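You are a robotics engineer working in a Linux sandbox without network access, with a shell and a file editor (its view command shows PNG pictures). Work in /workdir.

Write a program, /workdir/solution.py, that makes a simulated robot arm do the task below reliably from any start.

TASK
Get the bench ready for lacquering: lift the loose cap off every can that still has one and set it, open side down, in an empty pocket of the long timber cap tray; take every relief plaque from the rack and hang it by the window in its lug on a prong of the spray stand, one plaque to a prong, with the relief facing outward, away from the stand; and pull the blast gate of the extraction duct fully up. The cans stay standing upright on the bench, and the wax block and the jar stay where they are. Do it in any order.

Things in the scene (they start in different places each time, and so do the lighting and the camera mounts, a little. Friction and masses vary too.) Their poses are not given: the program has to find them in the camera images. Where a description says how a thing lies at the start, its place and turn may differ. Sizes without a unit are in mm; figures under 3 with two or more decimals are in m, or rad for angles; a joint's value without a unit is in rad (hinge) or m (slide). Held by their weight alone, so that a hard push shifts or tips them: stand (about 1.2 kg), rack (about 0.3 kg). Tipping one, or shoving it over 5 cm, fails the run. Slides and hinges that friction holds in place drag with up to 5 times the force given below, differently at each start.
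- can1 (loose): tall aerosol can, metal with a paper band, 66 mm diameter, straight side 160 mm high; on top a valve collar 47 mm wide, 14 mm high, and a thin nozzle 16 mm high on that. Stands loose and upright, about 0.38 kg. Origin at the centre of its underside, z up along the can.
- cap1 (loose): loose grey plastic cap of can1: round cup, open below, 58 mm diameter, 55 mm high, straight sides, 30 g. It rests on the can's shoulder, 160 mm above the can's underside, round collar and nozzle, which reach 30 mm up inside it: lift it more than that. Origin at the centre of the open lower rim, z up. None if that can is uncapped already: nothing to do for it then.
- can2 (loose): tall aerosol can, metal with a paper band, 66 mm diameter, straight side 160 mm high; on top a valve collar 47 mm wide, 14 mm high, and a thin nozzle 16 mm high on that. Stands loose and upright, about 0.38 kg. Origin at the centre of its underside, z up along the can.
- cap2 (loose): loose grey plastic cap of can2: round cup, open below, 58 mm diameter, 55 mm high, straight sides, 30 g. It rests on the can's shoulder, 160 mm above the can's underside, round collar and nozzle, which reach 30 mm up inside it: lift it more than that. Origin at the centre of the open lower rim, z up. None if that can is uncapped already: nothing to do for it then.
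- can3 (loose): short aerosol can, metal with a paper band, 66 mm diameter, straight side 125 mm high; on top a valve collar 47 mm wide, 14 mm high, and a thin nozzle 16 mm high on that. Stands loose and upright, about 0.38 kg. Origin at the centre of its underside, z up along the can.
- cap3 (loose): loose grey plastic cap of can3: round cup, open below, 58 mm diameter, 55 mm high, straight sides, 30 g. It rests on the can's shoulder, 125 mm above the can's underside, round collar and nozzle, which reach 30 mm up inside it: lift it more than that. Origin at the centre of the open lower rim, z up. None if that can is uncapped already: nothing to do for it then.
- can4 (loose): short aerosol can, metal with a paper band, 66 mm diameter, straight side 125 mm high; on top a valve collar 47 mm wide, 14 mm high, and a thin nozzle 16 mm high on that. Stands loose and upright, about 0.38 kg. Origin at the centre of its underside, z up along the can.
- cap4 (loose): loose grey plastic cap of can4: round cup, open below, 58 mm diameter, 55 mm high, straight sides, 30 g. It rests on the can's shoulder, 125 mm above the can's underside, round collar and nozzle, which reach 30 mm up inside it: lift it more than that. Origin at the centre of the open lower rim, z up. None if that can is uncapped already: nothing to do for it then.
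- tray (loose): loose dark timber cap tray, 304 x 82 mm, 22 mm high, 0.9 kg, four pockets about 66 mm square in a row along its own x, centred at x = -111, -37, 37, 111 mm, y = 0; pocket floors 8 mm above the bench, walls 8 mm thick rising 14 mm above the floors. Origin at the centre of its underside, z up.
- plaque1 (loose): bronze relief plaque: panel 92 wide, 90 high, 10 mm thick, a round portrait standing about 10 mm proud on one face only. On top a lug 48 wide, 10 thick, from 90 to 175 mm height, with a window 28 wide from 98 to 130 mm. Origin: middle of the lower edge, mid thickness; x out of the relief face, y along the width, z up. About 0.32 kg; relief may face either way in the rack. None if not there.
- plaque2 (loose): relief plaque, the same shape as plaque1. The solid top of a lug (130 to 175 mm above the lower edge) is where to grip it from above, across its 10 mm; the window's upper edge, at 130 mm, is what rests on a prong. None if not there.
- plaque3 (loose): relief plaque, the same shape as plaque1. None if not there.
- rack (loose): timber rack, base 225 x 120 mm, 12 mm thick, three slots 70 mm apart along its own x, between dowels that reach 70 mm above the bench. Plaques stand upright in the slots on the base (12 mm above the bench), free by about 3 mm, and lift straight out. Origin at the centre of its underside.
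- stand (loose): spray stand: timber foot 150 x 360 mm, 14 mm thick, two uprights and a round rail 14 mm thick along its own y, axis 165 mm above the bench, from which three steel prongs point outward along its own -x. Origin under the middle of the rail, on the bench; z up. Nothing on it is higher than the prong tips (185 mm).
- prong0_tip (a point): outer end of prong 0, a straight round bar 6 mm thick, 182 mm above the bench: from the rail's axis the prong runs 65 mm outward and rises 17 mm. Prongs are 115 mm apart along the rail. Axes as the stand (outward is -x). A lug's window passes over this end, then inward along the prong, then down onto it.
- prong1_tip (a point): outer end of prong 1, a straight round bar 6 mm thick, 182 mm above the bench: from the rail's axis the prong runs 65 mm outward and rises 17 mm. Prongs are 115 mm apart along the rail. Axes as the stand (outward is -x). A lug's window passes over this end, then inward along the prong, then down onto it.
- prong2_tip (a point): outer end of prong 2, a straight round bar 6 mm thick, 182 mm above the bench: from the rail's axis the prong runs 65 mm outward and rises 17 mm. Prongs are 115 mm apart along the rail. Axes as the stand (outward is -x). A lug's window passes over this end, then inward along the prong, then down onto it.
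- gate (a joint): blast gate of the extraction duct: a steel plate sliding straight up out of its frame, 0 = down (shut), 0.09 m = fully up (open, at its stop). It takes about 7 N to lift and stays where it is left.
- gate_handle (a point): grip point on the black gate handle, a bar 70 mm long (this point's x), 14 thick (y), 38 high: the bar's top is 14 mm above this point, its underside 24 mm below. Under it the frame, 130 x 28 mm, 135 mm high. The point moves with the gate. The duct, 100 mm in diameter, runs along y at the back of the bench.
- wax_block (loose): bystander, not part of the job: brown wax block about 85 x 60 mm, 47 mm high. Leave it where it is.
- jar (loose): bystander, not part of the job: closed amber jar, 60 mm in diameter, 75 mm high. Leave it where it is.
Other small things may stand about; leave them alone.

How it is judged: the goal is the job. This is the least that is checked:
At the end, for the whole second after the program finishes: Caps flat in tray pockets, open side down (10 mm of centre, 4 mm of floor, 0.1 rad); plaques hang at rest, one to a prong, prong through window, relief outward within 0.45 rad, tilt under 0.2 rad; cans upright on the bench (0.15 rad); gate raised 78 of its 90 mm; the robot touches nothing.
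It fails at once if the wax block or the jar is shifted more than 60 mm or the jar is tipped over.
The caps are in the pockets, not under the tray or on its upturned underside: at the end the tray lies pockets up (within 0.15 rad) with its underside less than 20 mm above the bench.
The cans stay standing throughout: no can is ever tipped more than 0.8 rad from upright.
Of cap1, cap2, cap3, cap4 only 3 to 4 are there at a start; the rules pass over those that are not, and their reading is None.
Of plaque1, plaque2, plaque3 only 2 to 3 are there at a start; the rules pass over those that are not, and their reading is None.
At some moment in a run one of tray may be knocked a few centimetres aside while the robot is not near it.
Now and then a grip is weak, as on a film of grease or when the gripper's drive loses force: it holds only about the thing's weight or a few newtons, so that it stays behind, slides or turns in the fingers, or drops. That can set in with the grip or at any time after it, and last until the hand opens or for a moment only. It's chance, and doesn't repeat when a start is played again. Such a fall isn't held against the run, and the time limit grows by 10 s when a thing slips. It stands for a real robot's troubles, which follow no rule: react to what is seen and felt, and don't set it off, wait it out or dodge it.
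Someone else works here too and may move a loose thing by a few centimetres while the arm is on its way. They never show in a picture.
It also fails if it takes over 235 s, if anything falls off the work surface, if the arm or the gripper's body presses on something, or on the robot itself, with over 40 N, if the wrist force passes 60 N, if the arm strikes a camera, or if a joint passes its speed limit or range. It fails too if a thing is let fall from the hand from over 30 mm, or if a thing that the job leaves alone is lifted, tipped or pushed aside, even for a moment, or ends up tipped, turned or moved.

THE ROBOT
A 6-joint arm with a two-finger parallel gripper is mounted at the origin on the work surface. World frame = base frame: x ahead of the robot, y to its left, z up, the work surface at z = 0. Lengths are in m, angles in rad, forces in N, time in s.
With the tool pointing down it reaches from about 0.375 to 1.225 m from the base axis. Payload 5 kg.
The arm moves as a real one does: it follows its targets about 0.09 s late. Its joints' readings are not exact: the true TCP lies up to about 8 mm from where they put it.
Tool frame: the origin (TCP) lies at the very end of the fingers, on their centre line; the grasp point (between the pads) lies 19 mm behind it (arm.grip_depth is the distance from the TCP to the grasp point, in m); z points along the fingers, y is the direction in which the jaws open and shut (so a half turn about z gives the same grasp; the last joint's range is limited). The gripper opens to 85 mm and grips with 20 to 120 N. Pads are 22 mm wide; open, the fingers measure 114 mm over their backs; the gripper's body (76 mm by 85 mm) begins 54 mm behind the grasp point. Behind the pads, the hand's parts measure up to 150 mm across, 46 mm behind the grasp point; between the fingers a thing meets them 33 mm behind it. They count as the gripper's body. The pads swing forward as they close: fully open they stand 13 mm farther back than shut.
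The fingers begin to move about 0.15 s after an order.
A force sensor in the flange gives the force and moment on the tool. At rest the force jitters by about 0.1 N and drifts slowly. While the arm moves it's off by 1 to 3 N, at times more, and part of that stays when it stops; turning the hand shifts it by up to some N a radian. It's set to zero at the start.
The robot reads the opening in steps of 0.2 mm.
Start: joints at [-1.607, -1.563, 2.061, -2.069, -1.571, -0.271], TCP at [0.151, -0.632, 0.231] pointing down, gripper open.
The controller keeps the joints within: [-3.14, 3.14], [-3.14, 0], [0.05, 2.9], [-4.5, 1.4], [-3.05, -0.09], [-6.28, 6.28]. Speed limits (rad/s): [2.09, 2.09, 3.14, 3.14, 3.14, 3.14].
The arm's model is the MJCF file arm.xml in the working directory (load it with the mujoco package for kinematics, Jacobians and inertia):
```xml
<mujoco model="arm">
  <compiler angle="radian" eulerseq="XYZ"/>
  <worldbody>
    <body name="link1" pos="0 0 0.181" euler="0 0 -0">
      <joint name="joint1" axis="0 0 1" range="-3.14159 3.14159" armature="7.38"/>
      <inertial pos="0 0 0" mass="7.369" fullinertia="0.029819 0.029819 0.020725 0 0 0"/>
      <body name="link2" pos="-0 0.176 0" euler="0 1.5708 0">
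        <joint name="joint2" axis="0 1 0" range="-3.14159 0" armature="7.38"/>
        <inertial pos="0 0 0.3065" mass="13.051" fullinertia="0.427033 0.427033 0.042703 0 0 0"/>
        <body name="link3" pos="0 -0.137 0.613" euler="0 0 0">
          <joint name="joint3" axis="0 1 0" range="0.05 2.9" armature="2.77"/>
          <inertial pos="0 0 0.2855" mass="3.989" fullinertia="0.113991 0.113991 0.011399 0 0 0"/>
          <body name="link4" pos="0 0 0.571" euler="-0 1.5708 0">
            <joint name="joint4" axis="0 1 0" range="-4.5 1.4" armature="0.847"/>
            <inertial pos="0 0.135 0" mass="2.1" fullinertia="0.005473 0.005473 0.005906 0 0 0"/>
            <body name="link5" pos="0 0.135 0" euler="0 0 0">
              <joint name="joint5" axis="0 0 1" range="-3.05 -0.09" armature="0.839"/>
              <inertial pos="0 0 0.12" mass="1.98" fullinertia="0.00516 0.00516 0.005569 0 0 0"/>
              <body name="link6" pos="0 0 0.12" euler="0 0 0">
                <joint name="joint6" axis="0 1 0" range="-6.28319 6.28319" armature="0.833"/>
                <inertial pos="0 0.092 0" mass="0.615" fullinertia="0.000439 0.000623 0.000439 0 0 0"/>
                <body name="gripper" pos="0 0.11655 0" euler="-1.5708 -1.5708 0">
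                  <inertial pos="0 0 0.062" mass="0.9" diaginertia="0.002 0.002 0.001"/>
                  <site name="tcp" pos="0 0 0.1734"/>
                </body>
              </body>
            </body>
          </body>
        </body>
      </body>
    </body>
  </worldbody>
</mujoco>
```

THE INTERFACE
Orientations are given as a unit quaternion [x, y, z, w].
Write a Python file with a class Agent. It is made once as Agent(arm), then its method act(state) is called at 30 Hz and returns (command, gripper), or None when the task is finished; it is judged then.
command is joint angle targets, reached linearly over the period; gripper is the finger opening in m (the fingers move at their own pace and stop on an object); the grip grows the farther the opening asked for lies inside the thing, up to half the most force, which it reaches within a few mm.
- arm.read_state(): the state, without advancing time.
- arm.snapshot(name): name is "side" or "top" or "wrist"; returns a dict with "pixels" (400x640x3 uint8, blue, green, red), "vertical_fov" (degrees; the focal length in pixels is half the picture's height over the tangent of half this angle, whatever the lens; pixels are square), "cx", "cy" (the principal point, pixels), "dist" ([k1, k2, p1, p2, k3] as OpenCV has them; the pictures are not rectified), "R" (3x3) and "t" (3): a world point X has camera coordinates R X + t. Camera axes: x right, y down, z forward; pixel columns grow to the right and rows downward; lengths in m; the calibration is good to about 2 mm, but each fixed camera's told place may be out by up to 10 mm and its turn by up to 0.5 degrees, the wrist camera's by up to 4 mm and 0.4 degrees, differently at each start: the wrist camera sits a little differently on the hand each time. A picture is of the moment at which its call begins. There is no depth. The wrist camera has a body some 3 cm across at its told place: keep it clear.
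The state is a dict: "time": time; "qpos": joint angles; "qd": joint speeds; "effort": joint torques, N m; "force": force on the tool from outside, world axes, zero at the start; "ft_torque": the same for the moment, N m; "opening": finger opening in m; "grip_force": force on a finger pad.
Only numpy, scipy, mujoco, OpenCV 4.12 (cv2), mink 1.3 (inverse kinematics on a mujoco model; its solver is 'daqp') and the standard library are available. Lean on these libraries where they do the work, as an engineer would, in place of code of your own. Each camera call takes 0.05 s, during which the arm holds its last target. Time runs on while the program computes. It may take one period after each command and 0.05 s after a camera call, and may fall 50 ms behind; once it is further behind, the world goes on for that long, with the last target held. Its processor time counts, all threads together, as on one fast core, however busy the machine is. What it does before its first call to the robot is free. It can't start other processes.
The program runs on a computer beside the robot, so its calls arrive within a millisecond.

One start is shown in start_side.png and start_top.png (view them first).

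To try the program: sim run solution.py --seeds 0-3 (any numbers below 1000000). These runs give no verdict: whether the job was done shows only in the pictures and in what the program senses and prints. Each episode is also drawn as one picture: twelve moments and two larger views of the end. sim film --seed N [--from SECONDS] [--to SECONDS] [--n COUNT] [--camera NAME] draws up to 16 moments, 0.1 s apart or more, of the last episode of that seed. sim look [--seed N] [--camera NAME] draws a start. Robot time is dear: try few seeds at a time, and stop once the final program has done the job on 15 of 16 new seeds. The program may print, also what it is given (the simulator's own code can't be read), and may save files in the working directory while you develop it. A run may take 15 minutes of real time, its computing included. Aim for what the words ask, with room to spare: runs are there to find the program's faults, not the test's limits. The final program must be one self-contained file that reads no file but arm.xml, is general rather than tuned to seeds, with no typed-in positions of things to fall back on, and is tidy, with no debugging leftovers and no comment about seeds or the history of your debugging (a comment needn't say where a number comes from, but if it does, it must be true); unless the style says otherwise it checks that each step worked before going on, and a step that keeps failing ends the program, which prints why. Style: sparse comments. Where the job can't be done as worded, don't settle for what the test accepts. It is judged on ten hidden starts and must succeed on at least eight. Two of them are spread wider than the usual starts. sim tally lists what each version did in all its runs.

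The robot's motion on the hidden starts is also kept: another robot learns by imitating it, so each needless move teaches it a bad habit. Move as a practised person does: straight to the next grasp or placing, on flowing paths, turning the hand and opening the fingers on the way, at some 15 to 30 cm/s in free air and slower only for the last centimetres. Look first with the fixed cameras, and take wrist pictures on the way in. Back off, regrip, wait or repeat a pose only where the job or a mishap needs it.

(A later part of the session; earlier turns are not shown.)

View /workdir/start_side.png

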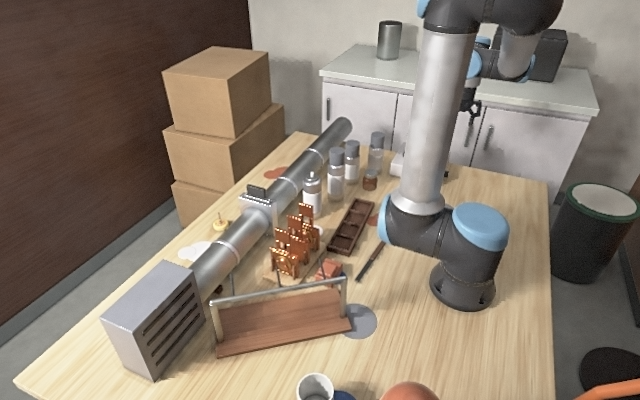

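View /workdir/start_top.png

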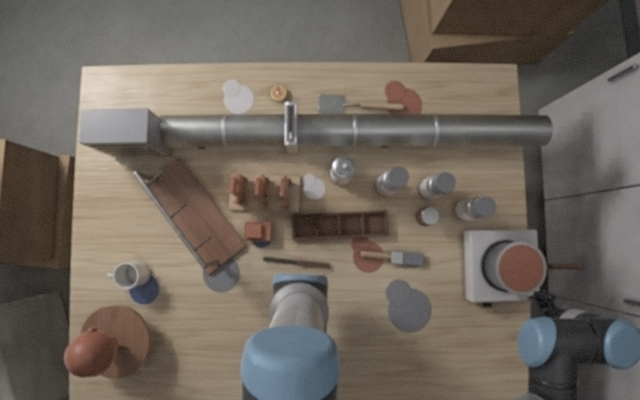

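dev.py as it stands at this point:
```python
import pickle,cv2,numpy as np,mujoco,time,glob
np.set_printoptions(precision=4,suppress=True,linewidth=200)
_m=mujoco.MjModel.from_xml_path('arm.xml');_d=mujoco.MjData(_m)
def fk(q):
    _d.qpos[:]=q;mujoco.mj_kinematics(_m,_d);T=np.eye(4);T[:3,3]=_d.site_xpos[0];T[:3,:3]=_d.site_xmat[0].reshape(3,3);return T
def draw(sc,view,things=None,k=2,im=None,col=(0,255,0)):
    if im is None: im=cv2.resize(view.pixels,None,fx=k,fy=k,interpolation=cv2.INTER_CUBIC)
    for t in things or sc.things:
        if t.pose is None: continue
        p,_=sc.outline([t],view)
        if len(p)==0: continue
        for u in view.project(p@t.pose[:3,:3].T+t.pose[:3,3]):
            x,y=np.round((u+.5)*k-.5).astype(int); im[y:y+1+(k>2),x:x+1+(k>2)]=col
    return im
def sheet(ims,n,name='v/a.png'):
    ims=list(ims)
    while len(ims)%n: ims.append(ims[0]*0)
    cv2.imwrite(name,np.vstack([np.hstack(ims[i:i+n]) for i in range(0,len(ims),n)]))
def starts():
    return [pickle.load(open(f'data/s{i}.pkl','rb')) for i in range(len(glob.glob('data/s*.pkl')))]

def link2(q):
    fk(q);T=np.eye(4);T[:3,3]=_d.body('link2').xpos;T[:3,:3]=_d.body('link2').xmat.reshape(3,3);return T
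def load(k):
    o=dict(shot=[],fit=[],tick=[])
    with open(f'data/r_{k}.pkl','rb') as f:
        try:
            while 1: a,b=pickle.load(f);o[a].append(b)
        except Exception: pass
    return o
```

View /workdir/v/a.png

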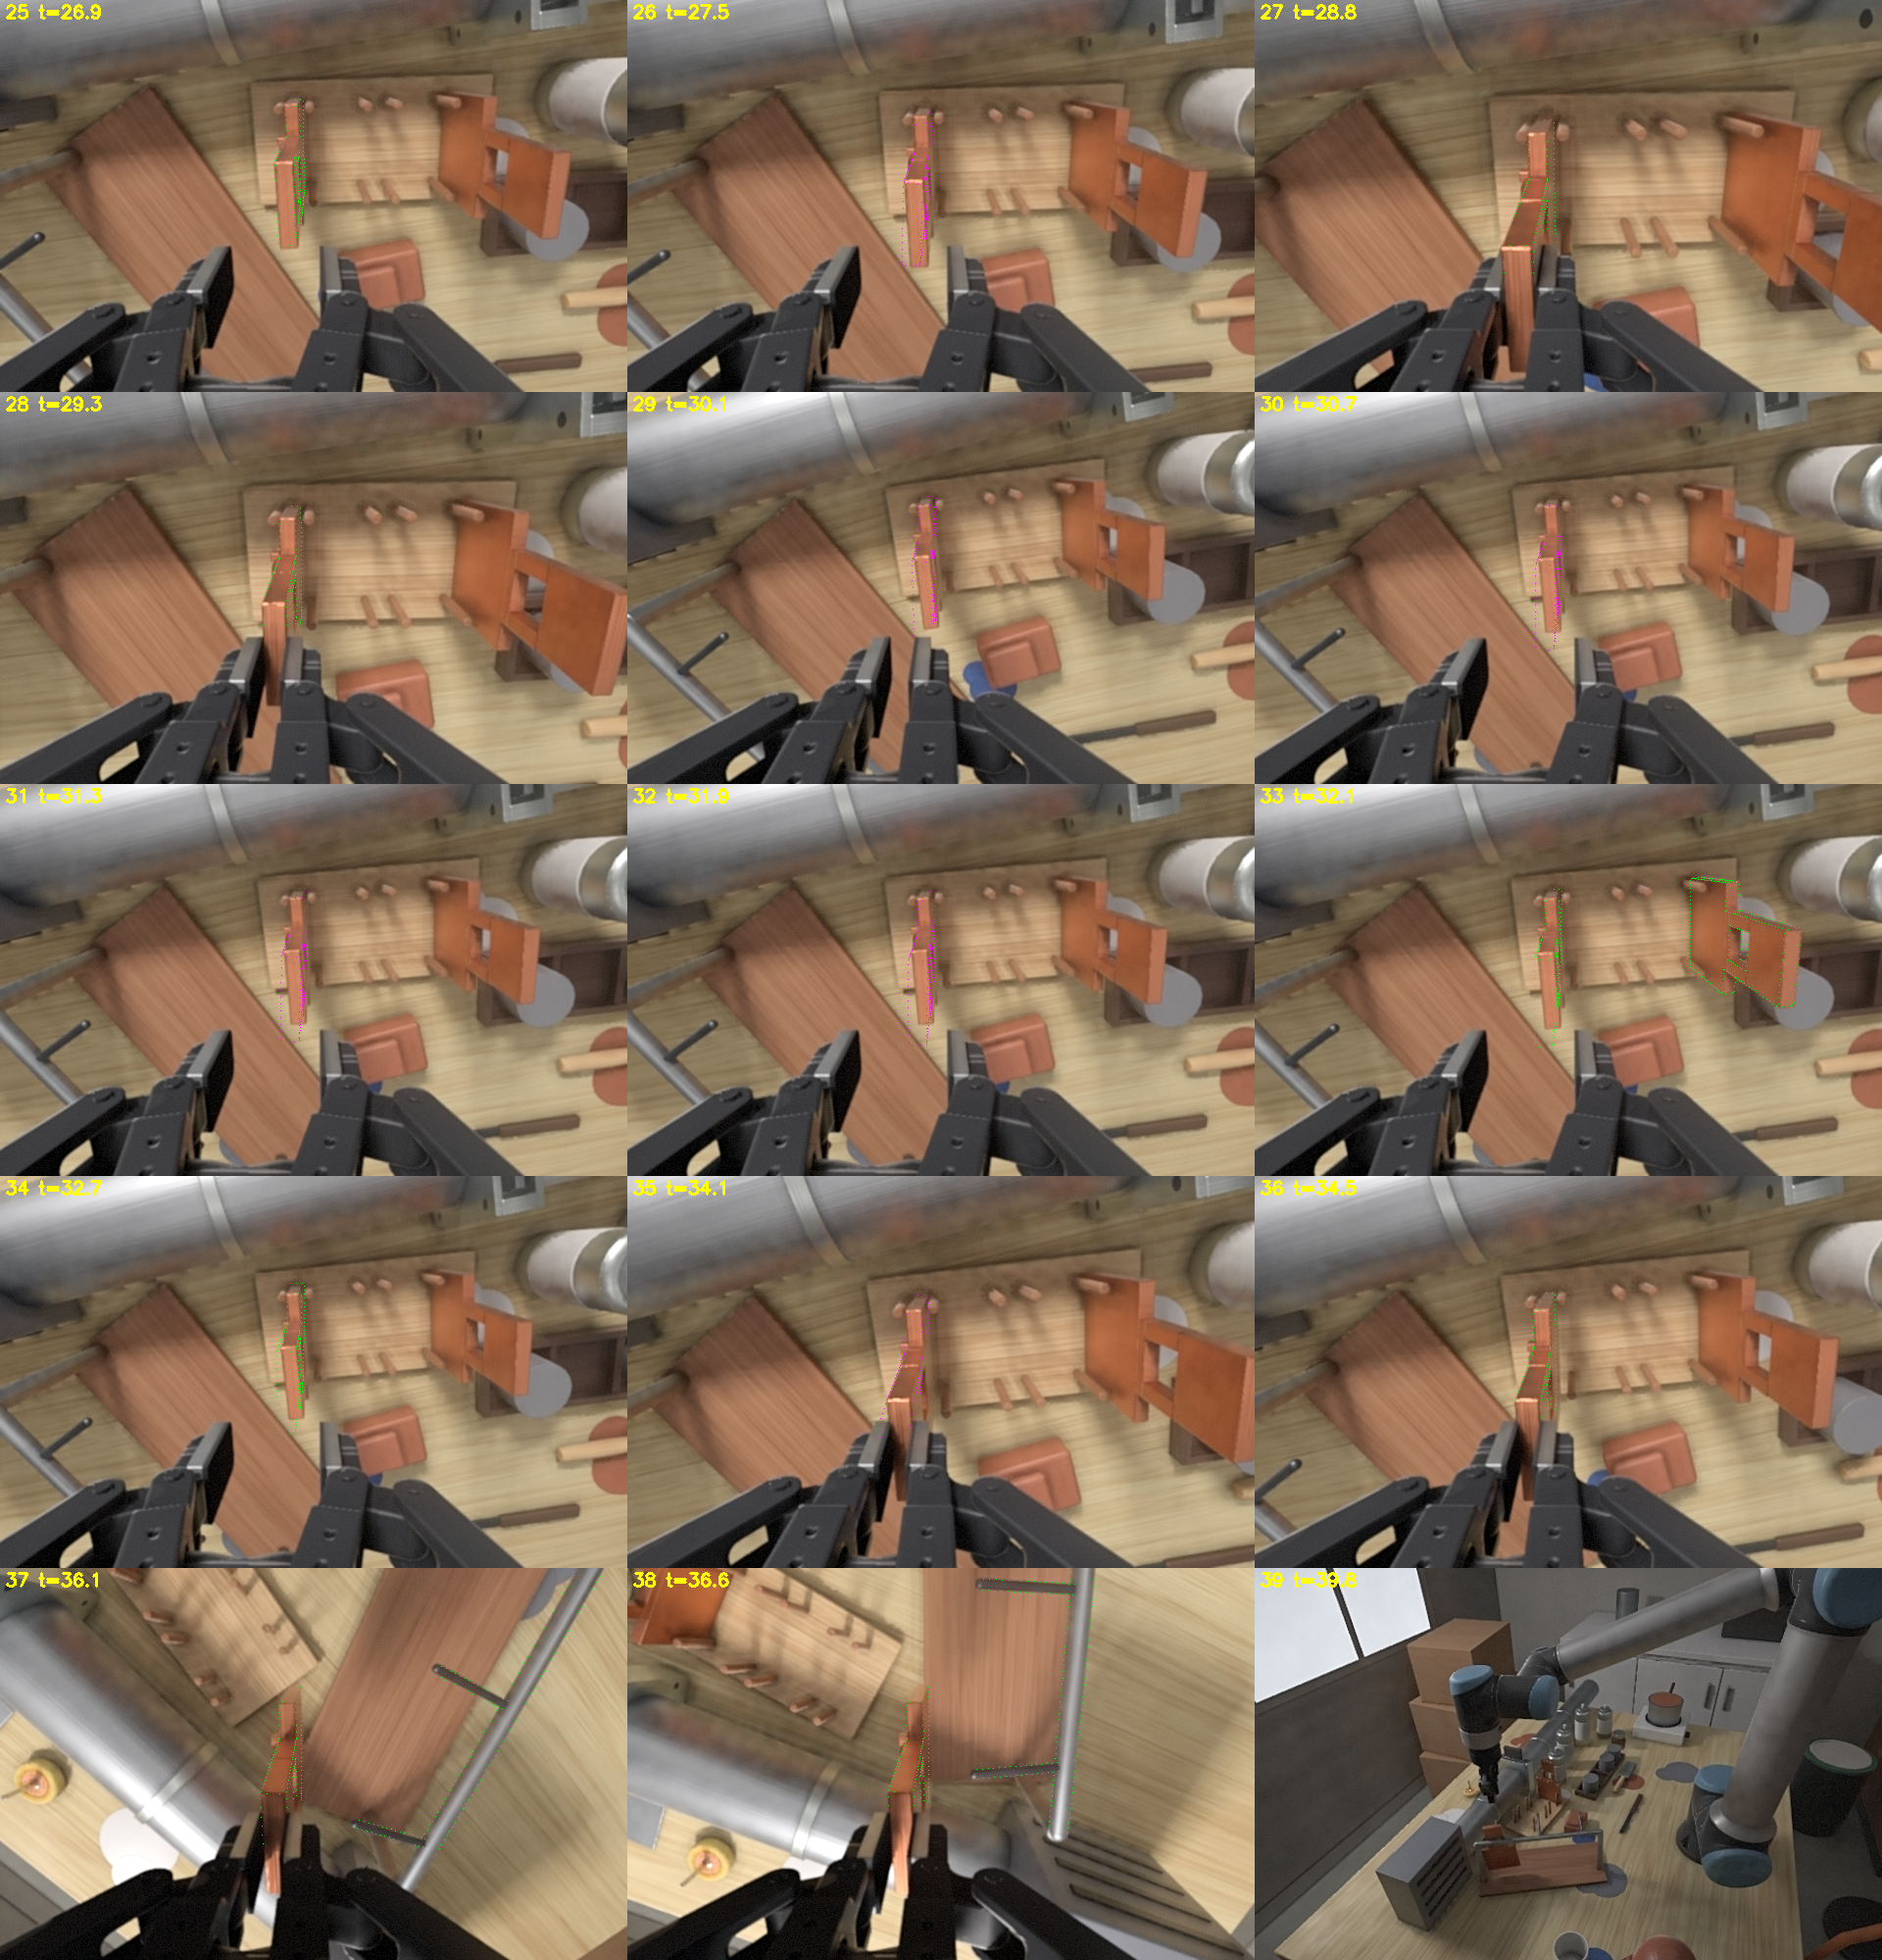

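```bash
cd /workdir; cat > t13.py <<'E'
from dev import *
for k,a,b in (('5d53',5.5,8.6),('858a',42.4,43),('e91e',30.5,33),('69bf',4.5,8)):
    o=load(k);print(k)
    print(' '.join('%.2f/%.1f/%.0f'%(x['grip']*1000,x['st']['opening']*1000,x['st']['grip_force']) for x in o['tick'] if a<x['st']['time']<b))
E
python t13.py; python show.py e91e t 46.3 49.6 2; python show.py e91e f 44; python show.py 69bf t 53.3 57 3;python show.py 69bf f 51;  python show.py 69bf f 17 27
```

```text
5d53
55.50/56.9/60 55.64/56.9/64 55.73/56.9/64 55.82/56.9/64 55.90/56.9/64 55.99/56.9/64 56.08/56.9/64 56.16/56.9/64 56.25/56.9/64 56.34/56.9/64 56.43/56.9/64 56.51/56.9/64 56.60/56.9/64 56.69/56.9/64 56.78/56.9/64 56.86/56.9/64 56.95/56.9/64 57.04/56.9/64 57.12/56.9/62 57.20/56.9/58 57.26/57.1/53 57.32/57.1/49 57.37/57.1/45 57.41/57.3/41 57.45/57.3/37 57.48/57.3/34 57.50/57.3/32 57.52/57.6/29 57.53/57.6/27 57.54/57.6/26 57.55/57.6/24 57.56/57.6/23 57.56/57.6/23 57.57/57.6/22 57.57/57.6/21 57.57/57.6/21 57.57/57.6/21 57.58/57.6/20 57.58/57.6/20 57.58/57.6/20 57.58/57.6/20 57.58/57.6/20 57.58/57.6/20 57.58/57.6/20 57.58/57.6/20 57.58/57.6/20 57.58/57.6/20 57.58/57.6/20 57.58/57.6/20 57.58/57.6/20 57.58/57.6/20 57.58/57.6/20 57.58/57.6/20 57.58/57.6/20 57.57/57.6/20 57.57/57.6/20 57.57/57.6/20 57.57/57.6/20 57.57/57.6/20 57.57/57.6/20 57.57/57.6/20 57.57/57.6/20 57.57/57.6/20 57.57/57.6/20 57.57/57.6/20 68.00/57.8/24 68.00/57.8/20 68.00/57.8/20 68.00/57.8/19 68.00/57.8/18 68.00/59.2/0 68.00/63.6/0 68.00/67.3/0 68.00/68.0/0 68.00/68.0/0 68.00/68.0/0 68.00/68.0/0 68.00/68.0/0 68.00/68.0/0 68.00/68.0/0 68.00/68.0/0 68.00/68.0/0 68.00/68.0/0 68.00/68.0/0 68.00/68.0/0 68.00/68.0/0 68.00/68.0/0 80.00/68.0/0
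858a
7.50/9.3/59 8.10/9.3/59 8.18/9.3/59 8.26/9.3/59 8.33/9.3/59 8.35/9.6/30 8.47/9.8/14 8.47/9.8/10 8.47/9.8/10 8.46/9.8/8 8.46/9.8/7 8.46/9.8/6 8.46/9.8/5 8.46/9.8/5 8.43/9.1/5
e91e
36.00/36.1/0 36.00/36.1/0 36.00/36.1/0 36.00/36.1/0 36.00/36.1/0 36.00/36.1/0 36.00/36.1/0 36.00/36.1/0 7.50/36.1/0 7.50/36.1/0 7.50/36.1/0 7.50/36.1/0 7.50/36.1/0 7.50/34.5/0 7.50/30.1/0 7.50/25.2/0 7.50/20.3/0 7.50/15.1/0 7.50/10.3/7 7.50/9.3/59 8.10/9.3/59 8.17/9.3/59 8.25/9.3/59 8.33/9.3/58 8.40/9.3/58 8.48/9.3/58 8.56/9.3/58 8.63/9.3/58 8.71/9.3/58 8.79/9.3/58 8.86/9.3/58 8.94/9.3/58 9.01/9.3/58 9.09/9.3/58 9.17/9.3/58 9.24/9.3/58 9.32/9.3/58 9.39/9.3/57 9.46/9.3/54 9.52/9.3/50 9.57/9.3/46 9.62/9.6/41 9.65/9.6/37 9.67/9.6/33 9.69/9.6/29 9.70/9.6/26 9.71/9.8/23 9.71/9.8/21 9.71/9.8/19 9.71/9.8/18 9.70/9.8/17 9.70/9.8/17 9.69/9.8/17 9.68/9.8/17 9.68/9.8/17 9.67/9.8/17 9.67/9.8/17 9.66/9.8/17 9.65/9.8/17 9.65/9.8/17 9.64/9.8/17 9.63/9.8/17 9.63/9.8/17 9.62/9.8/16 9.61/9.8/16 9.60/9.8/16 9.60/9.8/16 9.59/9.8/17 9.58/9.8/17 9.58/9.8/16 9.57/9.8/17 9.56/9.8/17
69bf
55.64/56.9/64 55.73/56.9/64 55.82/56.9/64 55.90/56.9/64 55.99/56.9/64 56.08/56.9/64 56.16/56.9/64 56.25/56.9/64 56.34/56.9/64 56.43/56.9/64 56.51/56.9/64 56.60/56.9/64 56.69/56.9/64 56.78/56.9/64 56.86/56.9/64 56.95/56.9/64 57.04/56.9/64 57.12/56.9/62 57.20/56.9/58 57.26/57.1/54 57.32/57.1/49 57.37/57.1/45 57.42/57.3/41 57.45/57.3/38 57.48/57.3/34 57.50/57.3/32 57.52/57.6/29 57.54/57.6/27 57.55/57.6/26 57.56/57.6/25 57.57/57.6/23 57.57/57.6/23 57.57/57.6/22 57.58/57.6/21 57.58/57.6/21 57.58/57.6/21 57.58/57.6/21 57.58/57.6/20 57.58/57.6/20 57.58/57.6/20 57.58/57.6/20 57.58/57.6/20 57.58/57.6/20 57.58/57.6/20 57.58/57.6/20 57.58/57.6/20 57.58/57.6/20 57.58/57.6/20 57.58/57.6/20 57.58/57.6/20 57.58/57.6/20 57.58/57.6/20 57.58/57.6/20 57.58/57.6/20 57.58/57.6/20 57.58/57.6/20 57.58/57.6/20 57.58/57.6/20 57.58/57.6/20 57.58/57.6/20 57.58/57.6/20 57.58/57.6/20 57.58/57.6/20 57.58/57.6/20 57.58/57.6/20 57.58/57.6/20 57.58/57.6/20 57.58/57.6/20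 57.58/57.6/20 57.58/57.6/20 57.58/57.6/20 57.58/57.6/20 57.58/57.6/20 57.58/57.6/20 57.58/57.6/20 57.58/57.6/20 57.58/57.6/20 57.58/57.6/20 57.58/57.6/20 57.58/57.6/20 57.58/57.6/20 57.58/57.6/20 57.58/57.6/20 57.58/57.6/20 57.58/57.6/20 57.58/57.6/20 57.58/57.6/20 57.58/57.6/20 57.58/57.6/20 57.58/57.6/20 57.58/57.6/20 57.58/57.6/20 57.58/57.6/20 57.58/57.6/20 57.58/57.6/20 57.58/57.6/20 57.58/57.6/20 57.58/57.6/20 57.58/57.6/20
46.30 [699.  -33.9 195.8] -0.00 tz190.8 F [-1.4  0.4 -0.7] o30.1/30 g0 cpu0 1 take>feel>until
46.37 [698.5 -33.5 192.1] -0.00 tz192.3 F [-1.1  0.5 -0.8] o30.1/30 g0 cpu0 1 take>feel>until
46.43 [697.4 -32.7 191.4] -0.00 tz192.6 F [-1.4 -0.8 -0.7] o30.1/30 g0 cpu0 1 take>feel>until
46.50 [696.1 -31.5 192.2] -0.00 tz189.3 F [-1.1 -0.3 -0. ] o30.1/30 g0 cpu0 1 take>feel>until
46.57 [695.2 -30.7 191.4] -0.00 tz183.7 F [-1.9 -0.5 -0.2] o30.1/30 g0 cpu0 1 take>feel>until
46.63 [694.7 -30.2 187.7] -0.00 tz177.7 F [-2.6 -0.6  0.8] o30.1/30 g0 cpu1 1 take>feel>until
46.70 [694.5 -30.1 182.2] -0.00 tz171.7 F [-2.1  0.1  0.5] o30.1/30 g0 cpu0 0 take>feel>until
46.77 [694.4 -30.1 176.3] -0.00 tz166.5 F [-1.6  0.3  1. ] o30.1/30 g0 cpu0 0 take>feel>until
46.83 [694.3 -30.  170.5] -0.00 tz163.2 F [-1.2  0.1 -0.5] o30.1/30 g0 cpu0 0 take>feel>until
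46.90 [694.2 -30.  165.9] -0.00 tz162.1 F [-1.5 -0.2 -0.7] o30.1/30 g0 cpu1 0 take>feel>until
46.97 [694.1 -30.  163.1] -0.00 tz161.9 F [-1.6 -0.5 -0.8] o30.1/21 g0 cpu0 0 persist>open_gate>take
47.03 [694.2 -30.  162.1] -0.00 tz161.9 F [-2.   0.4 -0.2] o30.1/19 g0 cpu0 0 persist>open_gate>take
47.10 [694.2 -30.  161.9] -0.00 tz161.9 F [-1.7  0.3 -0.1] o30.1/17 g0 cpu0 0 persist>open_gate>take
47.17 [694.3 -30.1 161.9] -0.00 tz161.9 F [-1.2  0.4 -0.1] o24.0/15 g0 cpu0 0 persist>open_gate>take
47.23 [694.3 -30.  161.9] -0.00 tz161.9 F [-1.8  0.2 -0.1] o18.4/13 g0 cpu1 0 persist>open_gate>take
47.30 [694.3 -30.  161.9] -0.00 tz161.9 F [-1.5  0.2 -0.3] o16.3/12 g0 cpu0 0 open_gate>take>until
47.37 [694.3 -30.1 162. ] -0.00 tz161.9 F [-2.9 -8.6 -2.2] o14.4/12 g4 cpu0 0 open_gate>take>until
47.43 [694.3 -30.5 162. ] -0.00 tz162.0 F [-4.2 -4.6 -2.7] o13.3/12 g59 cpu21 2 persist>open_gate>until
47.55 [694.3 -30.6 162.1] -0.00 tz162.9 F [-1.8 -4.3 -0.5] o13.3/12 g59 cpu0 2 persist>open_gate>until
47.62 [694.2 -30.6 162.2] -0.00 tz165.9 F [  7.8  -5.6 -14.9] o13.3/12 g58 cpu0 2 persist>open_gate>until
47.68 [694.2 -30.6 163.5] -0.00 tz171.0 F [  8.9  -4.7 -15.3] o13.3/12 g58 cpu1 2 persist>open_gate>until
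47.75 [694.2 -30.6 166.8] -0.00 tz176.9 F [  7.1  -3.6 -15.5] o13.3/12 g58 cpu0 2 persist>open_gate>until
47.82 [694.2 -30.6 171.7] -0.00 tz182.9 F [  3.6  -2.8 -15.6] o13.3/12 g58 cpu0 2 persist>open_gate>until
47.88 [694.2 -30.6 177.4] -0.00 tz188.9 F [  1.7  -2.4 -16.3] o13.3/12 g58 cpu0 2 persist>open_gate>until
47.95 [694.2 -30.6 183.2] -0.00 tz194.9 F [  0.5  -1.2 -15.9] o13.3/12 g58 cpu0 2 persist>open_gate>until
48.02 [694.1 -30.6 189.1] -0.00 tz200.9 F [ -1.5  -1.8 -16.4] o13.3/12 g58 cpu0 2 persist>open_gate>until
48.08 [694.1 -30.6 195. ] -0.00 tz206.9 F [ -2.8  -1.2 -15.6] o13.3/12 g58 cpu1 2 persist>open_gate>until
48.15 [694.1 -30.6 201. ] -0.00 tz212.9 F [ -3.3  -0.5 -15.4] o13.3/12 g58 cpu0 2 persist>open_gate>until
48.22 [694.  -30.6 206.9] -0.00 tz218.8 F [ -2.5   0.2 -15.2] o13.3/12 g58 cpu0 1 persist>open_gate>until
48.28 [694.  -30.6 212.8] -0.00 tz223.6 F [ -3.2   0.2 -14.6] o13.3/12 g58 cpu0 1 persist>open_gate>until
48.35 [694.  -30.6 218.3] -0.00 tz226.9 F [ -4.1   1.  -15.1] o13.3/12 g58 cpu2 1 persist>open_gate>until
48.42 [693.9 -30.5 222.7] -0.00 tz228.9 F [ -4.1   0.7 -14.7] o13.3/12 g58 cpu1 1 persist>open_gate>until
48.48 [693.9 -30.5 225.7] -0.00 tz230.5 F [ -3.2   1.  -14.7] o13.3/12 g58 cpu0 1 persist>open_gate>until
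48.55 [693.9 -30.5 227.8] -0.00 tz231.9 F [ -3.4   1.1 -15.1] o13.3/12 g59 cpu0 1 persist>open_gate>until
48.62 [693.8 -30.5 229.4] -0.00 tz233.0 F [ -3.4   0.  -14.7] o13.3/12 g59 cpu0 1 persist>open_gate>until
48.68 [693.8 -30.5 230.7] -0.00 tz233.7 F [ -3.  -0. -15.] o13.3/12 g59 cpu0 1 persist>open_gate>until
48.75 [693.8 -30.5 231.7] -0.00 tz234.3 F [ -2.7  -0.1 -14.7] o13.3/12 g59 cpu0 1 persist>open_gate>until
48.82 [693.8 -30.5 232.4] -0.00 tz234.9 F [ -1.9   0.3 -14.6] o13.3/12 g59 cpu1 1 persist>open_gate>until
48.88 [693.8 -30.5 233. ] -0.00 tz235.5 F [ -2.    0.5 -14.7] o13.3/12 g59 cpu0 1 persist>open_gate>until
48.95 [693.8 -30.5 233.7] -0.00 tz236.1 F [ -1.7  -0.1 -15.3] o13.3/12 g59 cpu0 1 persist>open_gate>until
49.02 [693.8 -30.5 234.3] -0.00 tz236.7 F [ -1.5  -0.3 -15.2] o13.3/12 g59 cpu0 1 persist>open_gate>until
49.08 [693.8 -30.5 234.9] -0.00 tz237.3 F [ -1.8   0.1 -15.2] o13.3/12 g59 cpu0 1 persist>open_gate>until
49.15 [693.8 -30.5 235.4] -0.00 tz237.9 F [ -1.1  -0.4 -16.4] o13.3/12 g58 cpu1 1 persist>open_gate>until
49.22 [693.7 -30.5 235.6] -0.00 tz235.1 F [  7.6  -2.  -26.5] o13.3/30 g57 cpu0 0 open_gate>release>until
49.28 [693.8 -30.5 235.3] -0.00 tz235.1 F [-3.3  0.3  1.8] o13.3/30 g61 cpu0 0 open_gate>release>until
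49.35 [693.7 -30.5 235.2] -0.00 tz235.1 F [-2.5  1.1 -2.7] o14.7/30 g0 cpu0 0 open_gate>release>until
49.42 [693.7 -30.5 235. ] -0.00 tz235.7 F [-1.4 -0.2 -0.6] o24.2/30 g0 cpu0 1 persist>open_gate>until
49.48 [693.7 -30.5 235.2] -0.00 tz239.0 F [-1.3  0.2 -0.7] o29.8/30 g0 cpu0 1 persist>open_gate>until
49.55 [693.6 -30.5 236.7] -0.00 tz246.3 F [-1.4  0.  -1.3] o30.1/30 g0 cpu1 1 persist>open_gate>until
41 t=45.23 [616.  25. 247.] 0.06
     FRAME 15 [697.2 -37.1  -0. ] -0.004 q0.53 d [ 2.2 -2.1 -0. ] 
     FRAME 15 [698.5 -31.1   0. ] -0.004 q0.45 d [ 0.5 -0.1  0. ] 
     HANDLE 16 [697.2 -36.3 184.7] -0.004 q0.34 d [ 0.1  0.7 -1.3] 
     HANDLE 16 [699.1 -33.9 183.1] -0.004 q0.48 d [-0.1  0.2  2.1] 
42 t=45.88 [698. -34. 228.] -0.00
     FRAME 15 [698.2 -35.7   0.5] -0.007 q0.46 d [1.  1.3 0.5] 
     FRAME 15 [698.4 -30.    3.7] -0.003 q0.54 d [0.2 0.  0.7] 
     HANDLE 16 [698.4 -29.4 184.7] -0.003 q0.25 d [0.  0.6 1.6] 
     HANDLE 16 [694.3 -30.1 191.9] -0.003 q0.34 d [-0.1 -0.  -1.1] 
43 t=47.43 [694. -31. 162.] -0.00
     held HANDLE [-0.3  0.3 29.8] tilt [ 0.    -0.001] q0.38
44 t=49.98 [694. -31. 288.] -0.00
     FRAME 15 [698.3 -30.4   3.9] 0.001 q0.67 d [-0.1 -0.4  0.2] 
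     HANDLE 16 [698.3 -30.2 264.7] 0.001 q0.11 d [ 0.   0.3 -0.7] 
     HANDLE 16 [694.3 -30.3 267. ] 0.001 q0.32 d [ 0.   0.1 -2. ] 
53.32 [693.7  19.8 205.1] -0.00 tz194.7 F [-1.1  1.9  1. ] o30.1/30 g0 cpu10 1 approach>locate_handle>locate
53.42 [693.7  19.8 196.3] -0.00 tz186.0 F [0.7 2.9 0.5] o30.1/30 g0 cpu0 1 take>feel>until
53.52 [693.3  20.1 187.6] -0.00 tz179.4 F [-0.2  1.4 -0.9] o30.1/30 g0 cpu0 1 take>feel>until
53.62 [691.9  21.4 180.5] -0.00 tz172.7 F [-1.2  3.  -0. ] o30.1/30 g0 cpu1 1 take>feel>until
53.72 [690.3  23.  173.8] -0.00 tz164.0 F [0.1 1.6 0.7] o30.1/30 g0 cpu0 1 take>feel>until
53.82 [689.9  23.5 165.6] -0.00 tz155.0 F [0.4 2.5 0.8] o30.1/30 g0 cpu0 0 take>feel>until
53.92 [689.8  23.5 156.6] -0.00 tz147.6 F [-0.3  2.3  0.1] o30.1/30 g0 cpu0 0 take>feel>until
54.02 [689.6  23.5 149. ] -0.00 tz144.8 F [-0.5  1.2 -0. ] o30.1/30 g0 cpu0 0 take>feel>until
54.12 [689.6  23.6 145.2] -0.00 tz144.6 F [-0.4  1.6 -0.6] o30.1/20 g0 cpu0 0 persist>open_gate>take
54.22 [689.7  23.5 144.6] -0.00 tz144.6 F [-0.5  1.7  0.1] o30.1/17 g0 cpu0 0 persist>open_gate>take
54.32 [689.7  23.5 144.6] -0.00 tz144.6 F [-0.4  1.3  0.4] o19.8/14 g0 cpu0 0 persist>open_gate>take
54.42 [689.7  23.5 144.7] -0.00 tz144.6 F [-0.5  1.7  0.4] o16.3/12 g0 cpu0 0 open_gate>take>until
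54.52 [689.7  23.8 144.6] -0.00 tz144.6 F [-2.  9. -0.] o13.7/12 g28 cpu0 0 persist>open_gate>take
54.67 [689.7  23.9 144.7] -0.00 tz145.6 F [0.3 5.6 0.7] o13.5/12 g59 cpu0 2 persist>open_gate>until
54.77 [689.6  24.  145.3] -0.00 tz151.0 F [ 10.4   3.4 -15.1] o13.3/12 g58 cpu1 2 persist>open_gate>until
54.87 [689.6  24.  149.5] -0.00 tz159.6 F [  8.4   2.9 -15.5] o13.3/12 g58 cpu1 2 persist>open_gate>until
54.97 [689.6  24.  157.2] -0.00 tz168.6 F [  2.8   1.9 -15.2] o13.3/12 g58 cpu0 2 persist>open_gate>until
55.07 [689.6  24.  165.9] -0.00 tz177.6 F [  1.5   1.7 -15.3] o13.3/12 g58 cpu0 2 persist>open_gate>until
55.17 [689.5  24.  174.8] -0.00 tz186.6 F [ -0.9   1.7 -15.2] o13.3/12 g58 cpu0 2 persist>open_gate>until
55.27 [689.4  24.  183.7] -0.00 tz195.6 F [ -0.8   2.4 -15.5] o13.3/12 g58 cpu0 2 persist>open_gate>until
55.37 [689.4  24.  192.7] -0.00 tz204.6 F [ -0.5   0.8 -15.8] o13.3/12 g58 cpu1 2 persist>open_gate>until
55.47 [689.3  24.1 201.6] -0.00 tz213.6 F [ -1.1   2.2 -15.1] o13.3/12 g58 cpu0 1 persist>open_gate>until
55.57 [689.3  24.1 210.5] -0.00 tz221.1 F [ -2.1   2.4 -15.8] o13.3/12 g58 cpu1 1 persist>open_gate>until
55.67 [689.2  24.1 218.2] -0.00 tz225.3 F [ -3.6   2.5 -15.8] o13.3/12 g58 cpu1 1 persist>open_gate>until
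55.77 [689.2  24.1 223.1] -0.00 tz227.8 F [ -3.3   2.7 -13.8] o13.3/12 g58 cpu0 1 persist>open_gate>until
55.87 [689.1  24.1 225.9] -0.00 tz229.7 F [ -1.4   2.2 -13.6] o13.3/12 g58 cpu0 1 persist>open_gate>until
55.97 [689.1  24.1 228. ] -0.00 tz230.8 F [ -1.7   1.9 -14.2] o13.3/12 g58 cpu0 1 persist>open_gate>until
56.07 [689.1  24.1 229.3] -0.00 tz231.7 F [ -1.3   1.7 -14.9] o13.3/12 g58 cpu0 1 persist>open_gate>until
56.17 [689.1  24.1 230.2] -0.00 tz232.6 F [ -0.3   2.  -14.3] o13.3/13 g58 cpu0 1 persist>open_gate>until
56.27 [689.1  24.1 231.1] -0.00 tz233.5 F [ -0.2   2.2 -14.8] o13.3/13 g58 cpu1 1 persist>open_gate>until
56.37 [689.1  24.1 232. ] -0.00 tz234.4 F [ -0.    1.8 -14.7] o13.3/13 g58 cpu0 1 persist>open_gate>until
56.47 [689.1  24.1 232.9] -0.00 tz235.3 F [ -0.7   2.6 -15.6] o13.3/13 g58 cpu0 1 persist>open_gate>until
56.57 [689.   24.1 233.8] -0.00 tz236.2 F [ -0.5   2.3 -14.5] o13.3/13 g58 cpu0 1 persist>open_gate>until
56.67 [689.   24.1 234.6] -0.00 tz237.1 F [  0.    2.5 -15.4] o13.3/13 g58 cpu1 1 persist>open_gate>until
56.77 [689.   24.1 234.8] -0.00 tz234.4 F [ 0.   2.2 -3.8] o13.3/30 g59 cpu0 0 open_gate>release>until
56.87 [689.   24.1 234.6] -0.00 tz234.4 F [-0.5  2.8 -2.7] o14.7/30 g0 cpu0 0 open_gate>release>until
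56.97 [689.   24.1 234.4] -0.00 tz236.2 F [ 0.1  1.5 -0.8] o28.9/30 g0 cpu0 1 persist>open_gate>until
51 t=51.33 [352. 245. 229.] 0.41
52 t=52.55 [616.  78. 247.] 0.05
     FRAME 15 [701.5  25.9   0. ] -0.002 q0.48 d [1.5 0.9 0. ] 
     FRAME 15 [691.7  21.9   0.1] -0.004 q0.70 d [-0.3 -0.1  0.1] 
     HANDLE 16 [691.6  22.1 185.3] -0.004 q0.46 d [-0.2  0.2 -0.7] 
     HANDLE 16 [693.6  19.8 167.3] -0.004 q0.59 d [-0.1 -0.1 -0.7] 
53 t=53.17 [695.  21. 218.] -0.00
     FRAME 15 [691.8  23.8   1.4] -0.005 q0.61 d [0.  2.  1.3] 
     HANDLE 16 [691.9  24.5 166.4] -0.005 q0.17 d [ 0.1  0.6 -0.8] 
     HANDLE 16 [689.8  23.5 174.6] -0.005 q0.52 d [-0.   0.7 -0.4] 
54 t=54.55 [690.  24. 145.] -0.00
     held HANDLE [-1.   0.3 30.4] tilt [0.    0.001] q0.45
55 t=57.50 [689.  24. 287.] -0.00
     FRAME 15 [691.9  23.3   2.4] -0.005 q0.58 d [ 0.2 -0.5  1. ] 
     HANDLE 16 [692.   23.9 265.5] -0.005 q0.12 d [0.  0.6 0.1] 
     HANDLE 16 [687.6  24.8 257.1] -0.005 q0.36 d [-0.4 -0.5  2.1] 
17 t=17.30 [ 552. -106.  182.] -1.34
     held CAP [ -0.7   0.3 -17.5] tilt [-0.     0.001] q0.52
18 t=17.58 [ 552. -106.  188.] -1.34
     held CAP [ -0.3   0.4 -17.5] tilt [-0.     0.001] q0.52
19 t=18.23 [ 479. -102.  202.] -1.24
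     held CAP [ -0.2   0.1 -17.5] tilt [-0.     0.001] q0.67
     TRAY 11 [ 433.  -135.4    3.3] 1.588 q0.75 d [-0.5 -0.2 -0.4] 
20 t=18.78 [433. -99.  96.] -1.21
     held CAP [ -0.2   0.4 -17.4] tilt [-0.001  0.001] q0.54
     TRAY 11 [ 433.6 -136.1    3.8] 1.588 q0.55 d [ 0.6 -0.7  0.5] 
21 t=20.70 [ 433. -100.   76.] -1.21
     CAP 5 [432.7 -99.5  11.7] 0.000 q0.50 d [-0.3 -0.4  0.6] 
22 t=21.68 [ 516. -260.  237.] -1.21
     CAN 2 [ 555.3 -335.1  159.9] 0.000 q0.21 d [ 0.3 -0.1 -0.1] 
     CAN 2 [ 543.5 -338.3  129.8] 0.000 q0.53 d [0.5 0.7 2.8] 
23 t=22.10 [ 551. -327.  258.] -1.21
     CAN 2 [ 552.6 -335.2  159.9] 0.000 q0.37 d [-2.4 -0.2 -0.1] 
     CAN 2 [ 545.7 -343.4  127.7] 0.000 q0.60 d [-1.3 -0.4  0.7] 
24 t=22.82 [ 555. -335.  256.] -1.21
     CAN 2 [ 554.3 -333.5  160.1] 0.000 q0.30 d [-0.7  1.5  0.1] 
     CAN 2 [ 545.8 -343.3  127.9] 0.000 q0.51 d [-1.2 -0.3  0.9] 
25 t=23.53 [ 555. -335.  256.] -1.21
     CAN 2 [ 554.4 -334.6  159.6] 0.000 q0.36 d [-0.6  0.4 -0.4] 
     CAN 2 [ 545.4 -343.   127.4] 0.000 q0.57 d [-1.6  0.   0.4] 
26 t=24.25 [ 555. -335.  256.] -1.21
     CAN 2 [ 554.5 -334.6  159.9] 0.000 q0.31 d [-0.5  0.4 -0.1] 
     CAN 2 [ 545.6 -343.2  127.7] 0.000 q0.54 d [-1.4 -0.2  0.7] 
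27 t=24.50 [ 555. -335.  243.] -1.21
     CAN 2 [ 554.1 -336.1  160.1] 0.000 q0.30 d [-0.9 -1.1  0.1] 
     CAN 2 [ 546.  -343.5  127.6] 0.000 q0.54 d [-1.  -0.5  0.6] 
     CAN 2 [ 554.1 -336.1  160.1] 0.000 q0.30 d [-0.9 -1.1  0.1] 
     CAN 2 [ 546.  -343.5  127.6] 0.000 q0.54 d [-1.  -0.5  0.6] 
28 t=25.08 [ 555. -335.  254.] -1.21
     CAN 2 [ 554.4 -335.1  159.7] 0.000 q0.32 d [-0.6 -0.1 -0.3] 
     CAN 2 [ 545.6 -343.1  127.3] 0.000 q0.59 d [-1.4 -0.1  0.3] 
29 t=25.80 [ 555. -335.  255.] -1.21
     CAN 2 [ 554.1 -335.5  159.8] 0.000 q0.27 d [-0.9 -0.5 -0.2] 
     CAN 2 [ 544.3 -335.8  161.7] 0.000 q0.55 d [ 1.3 -0.8 -0.3]
```

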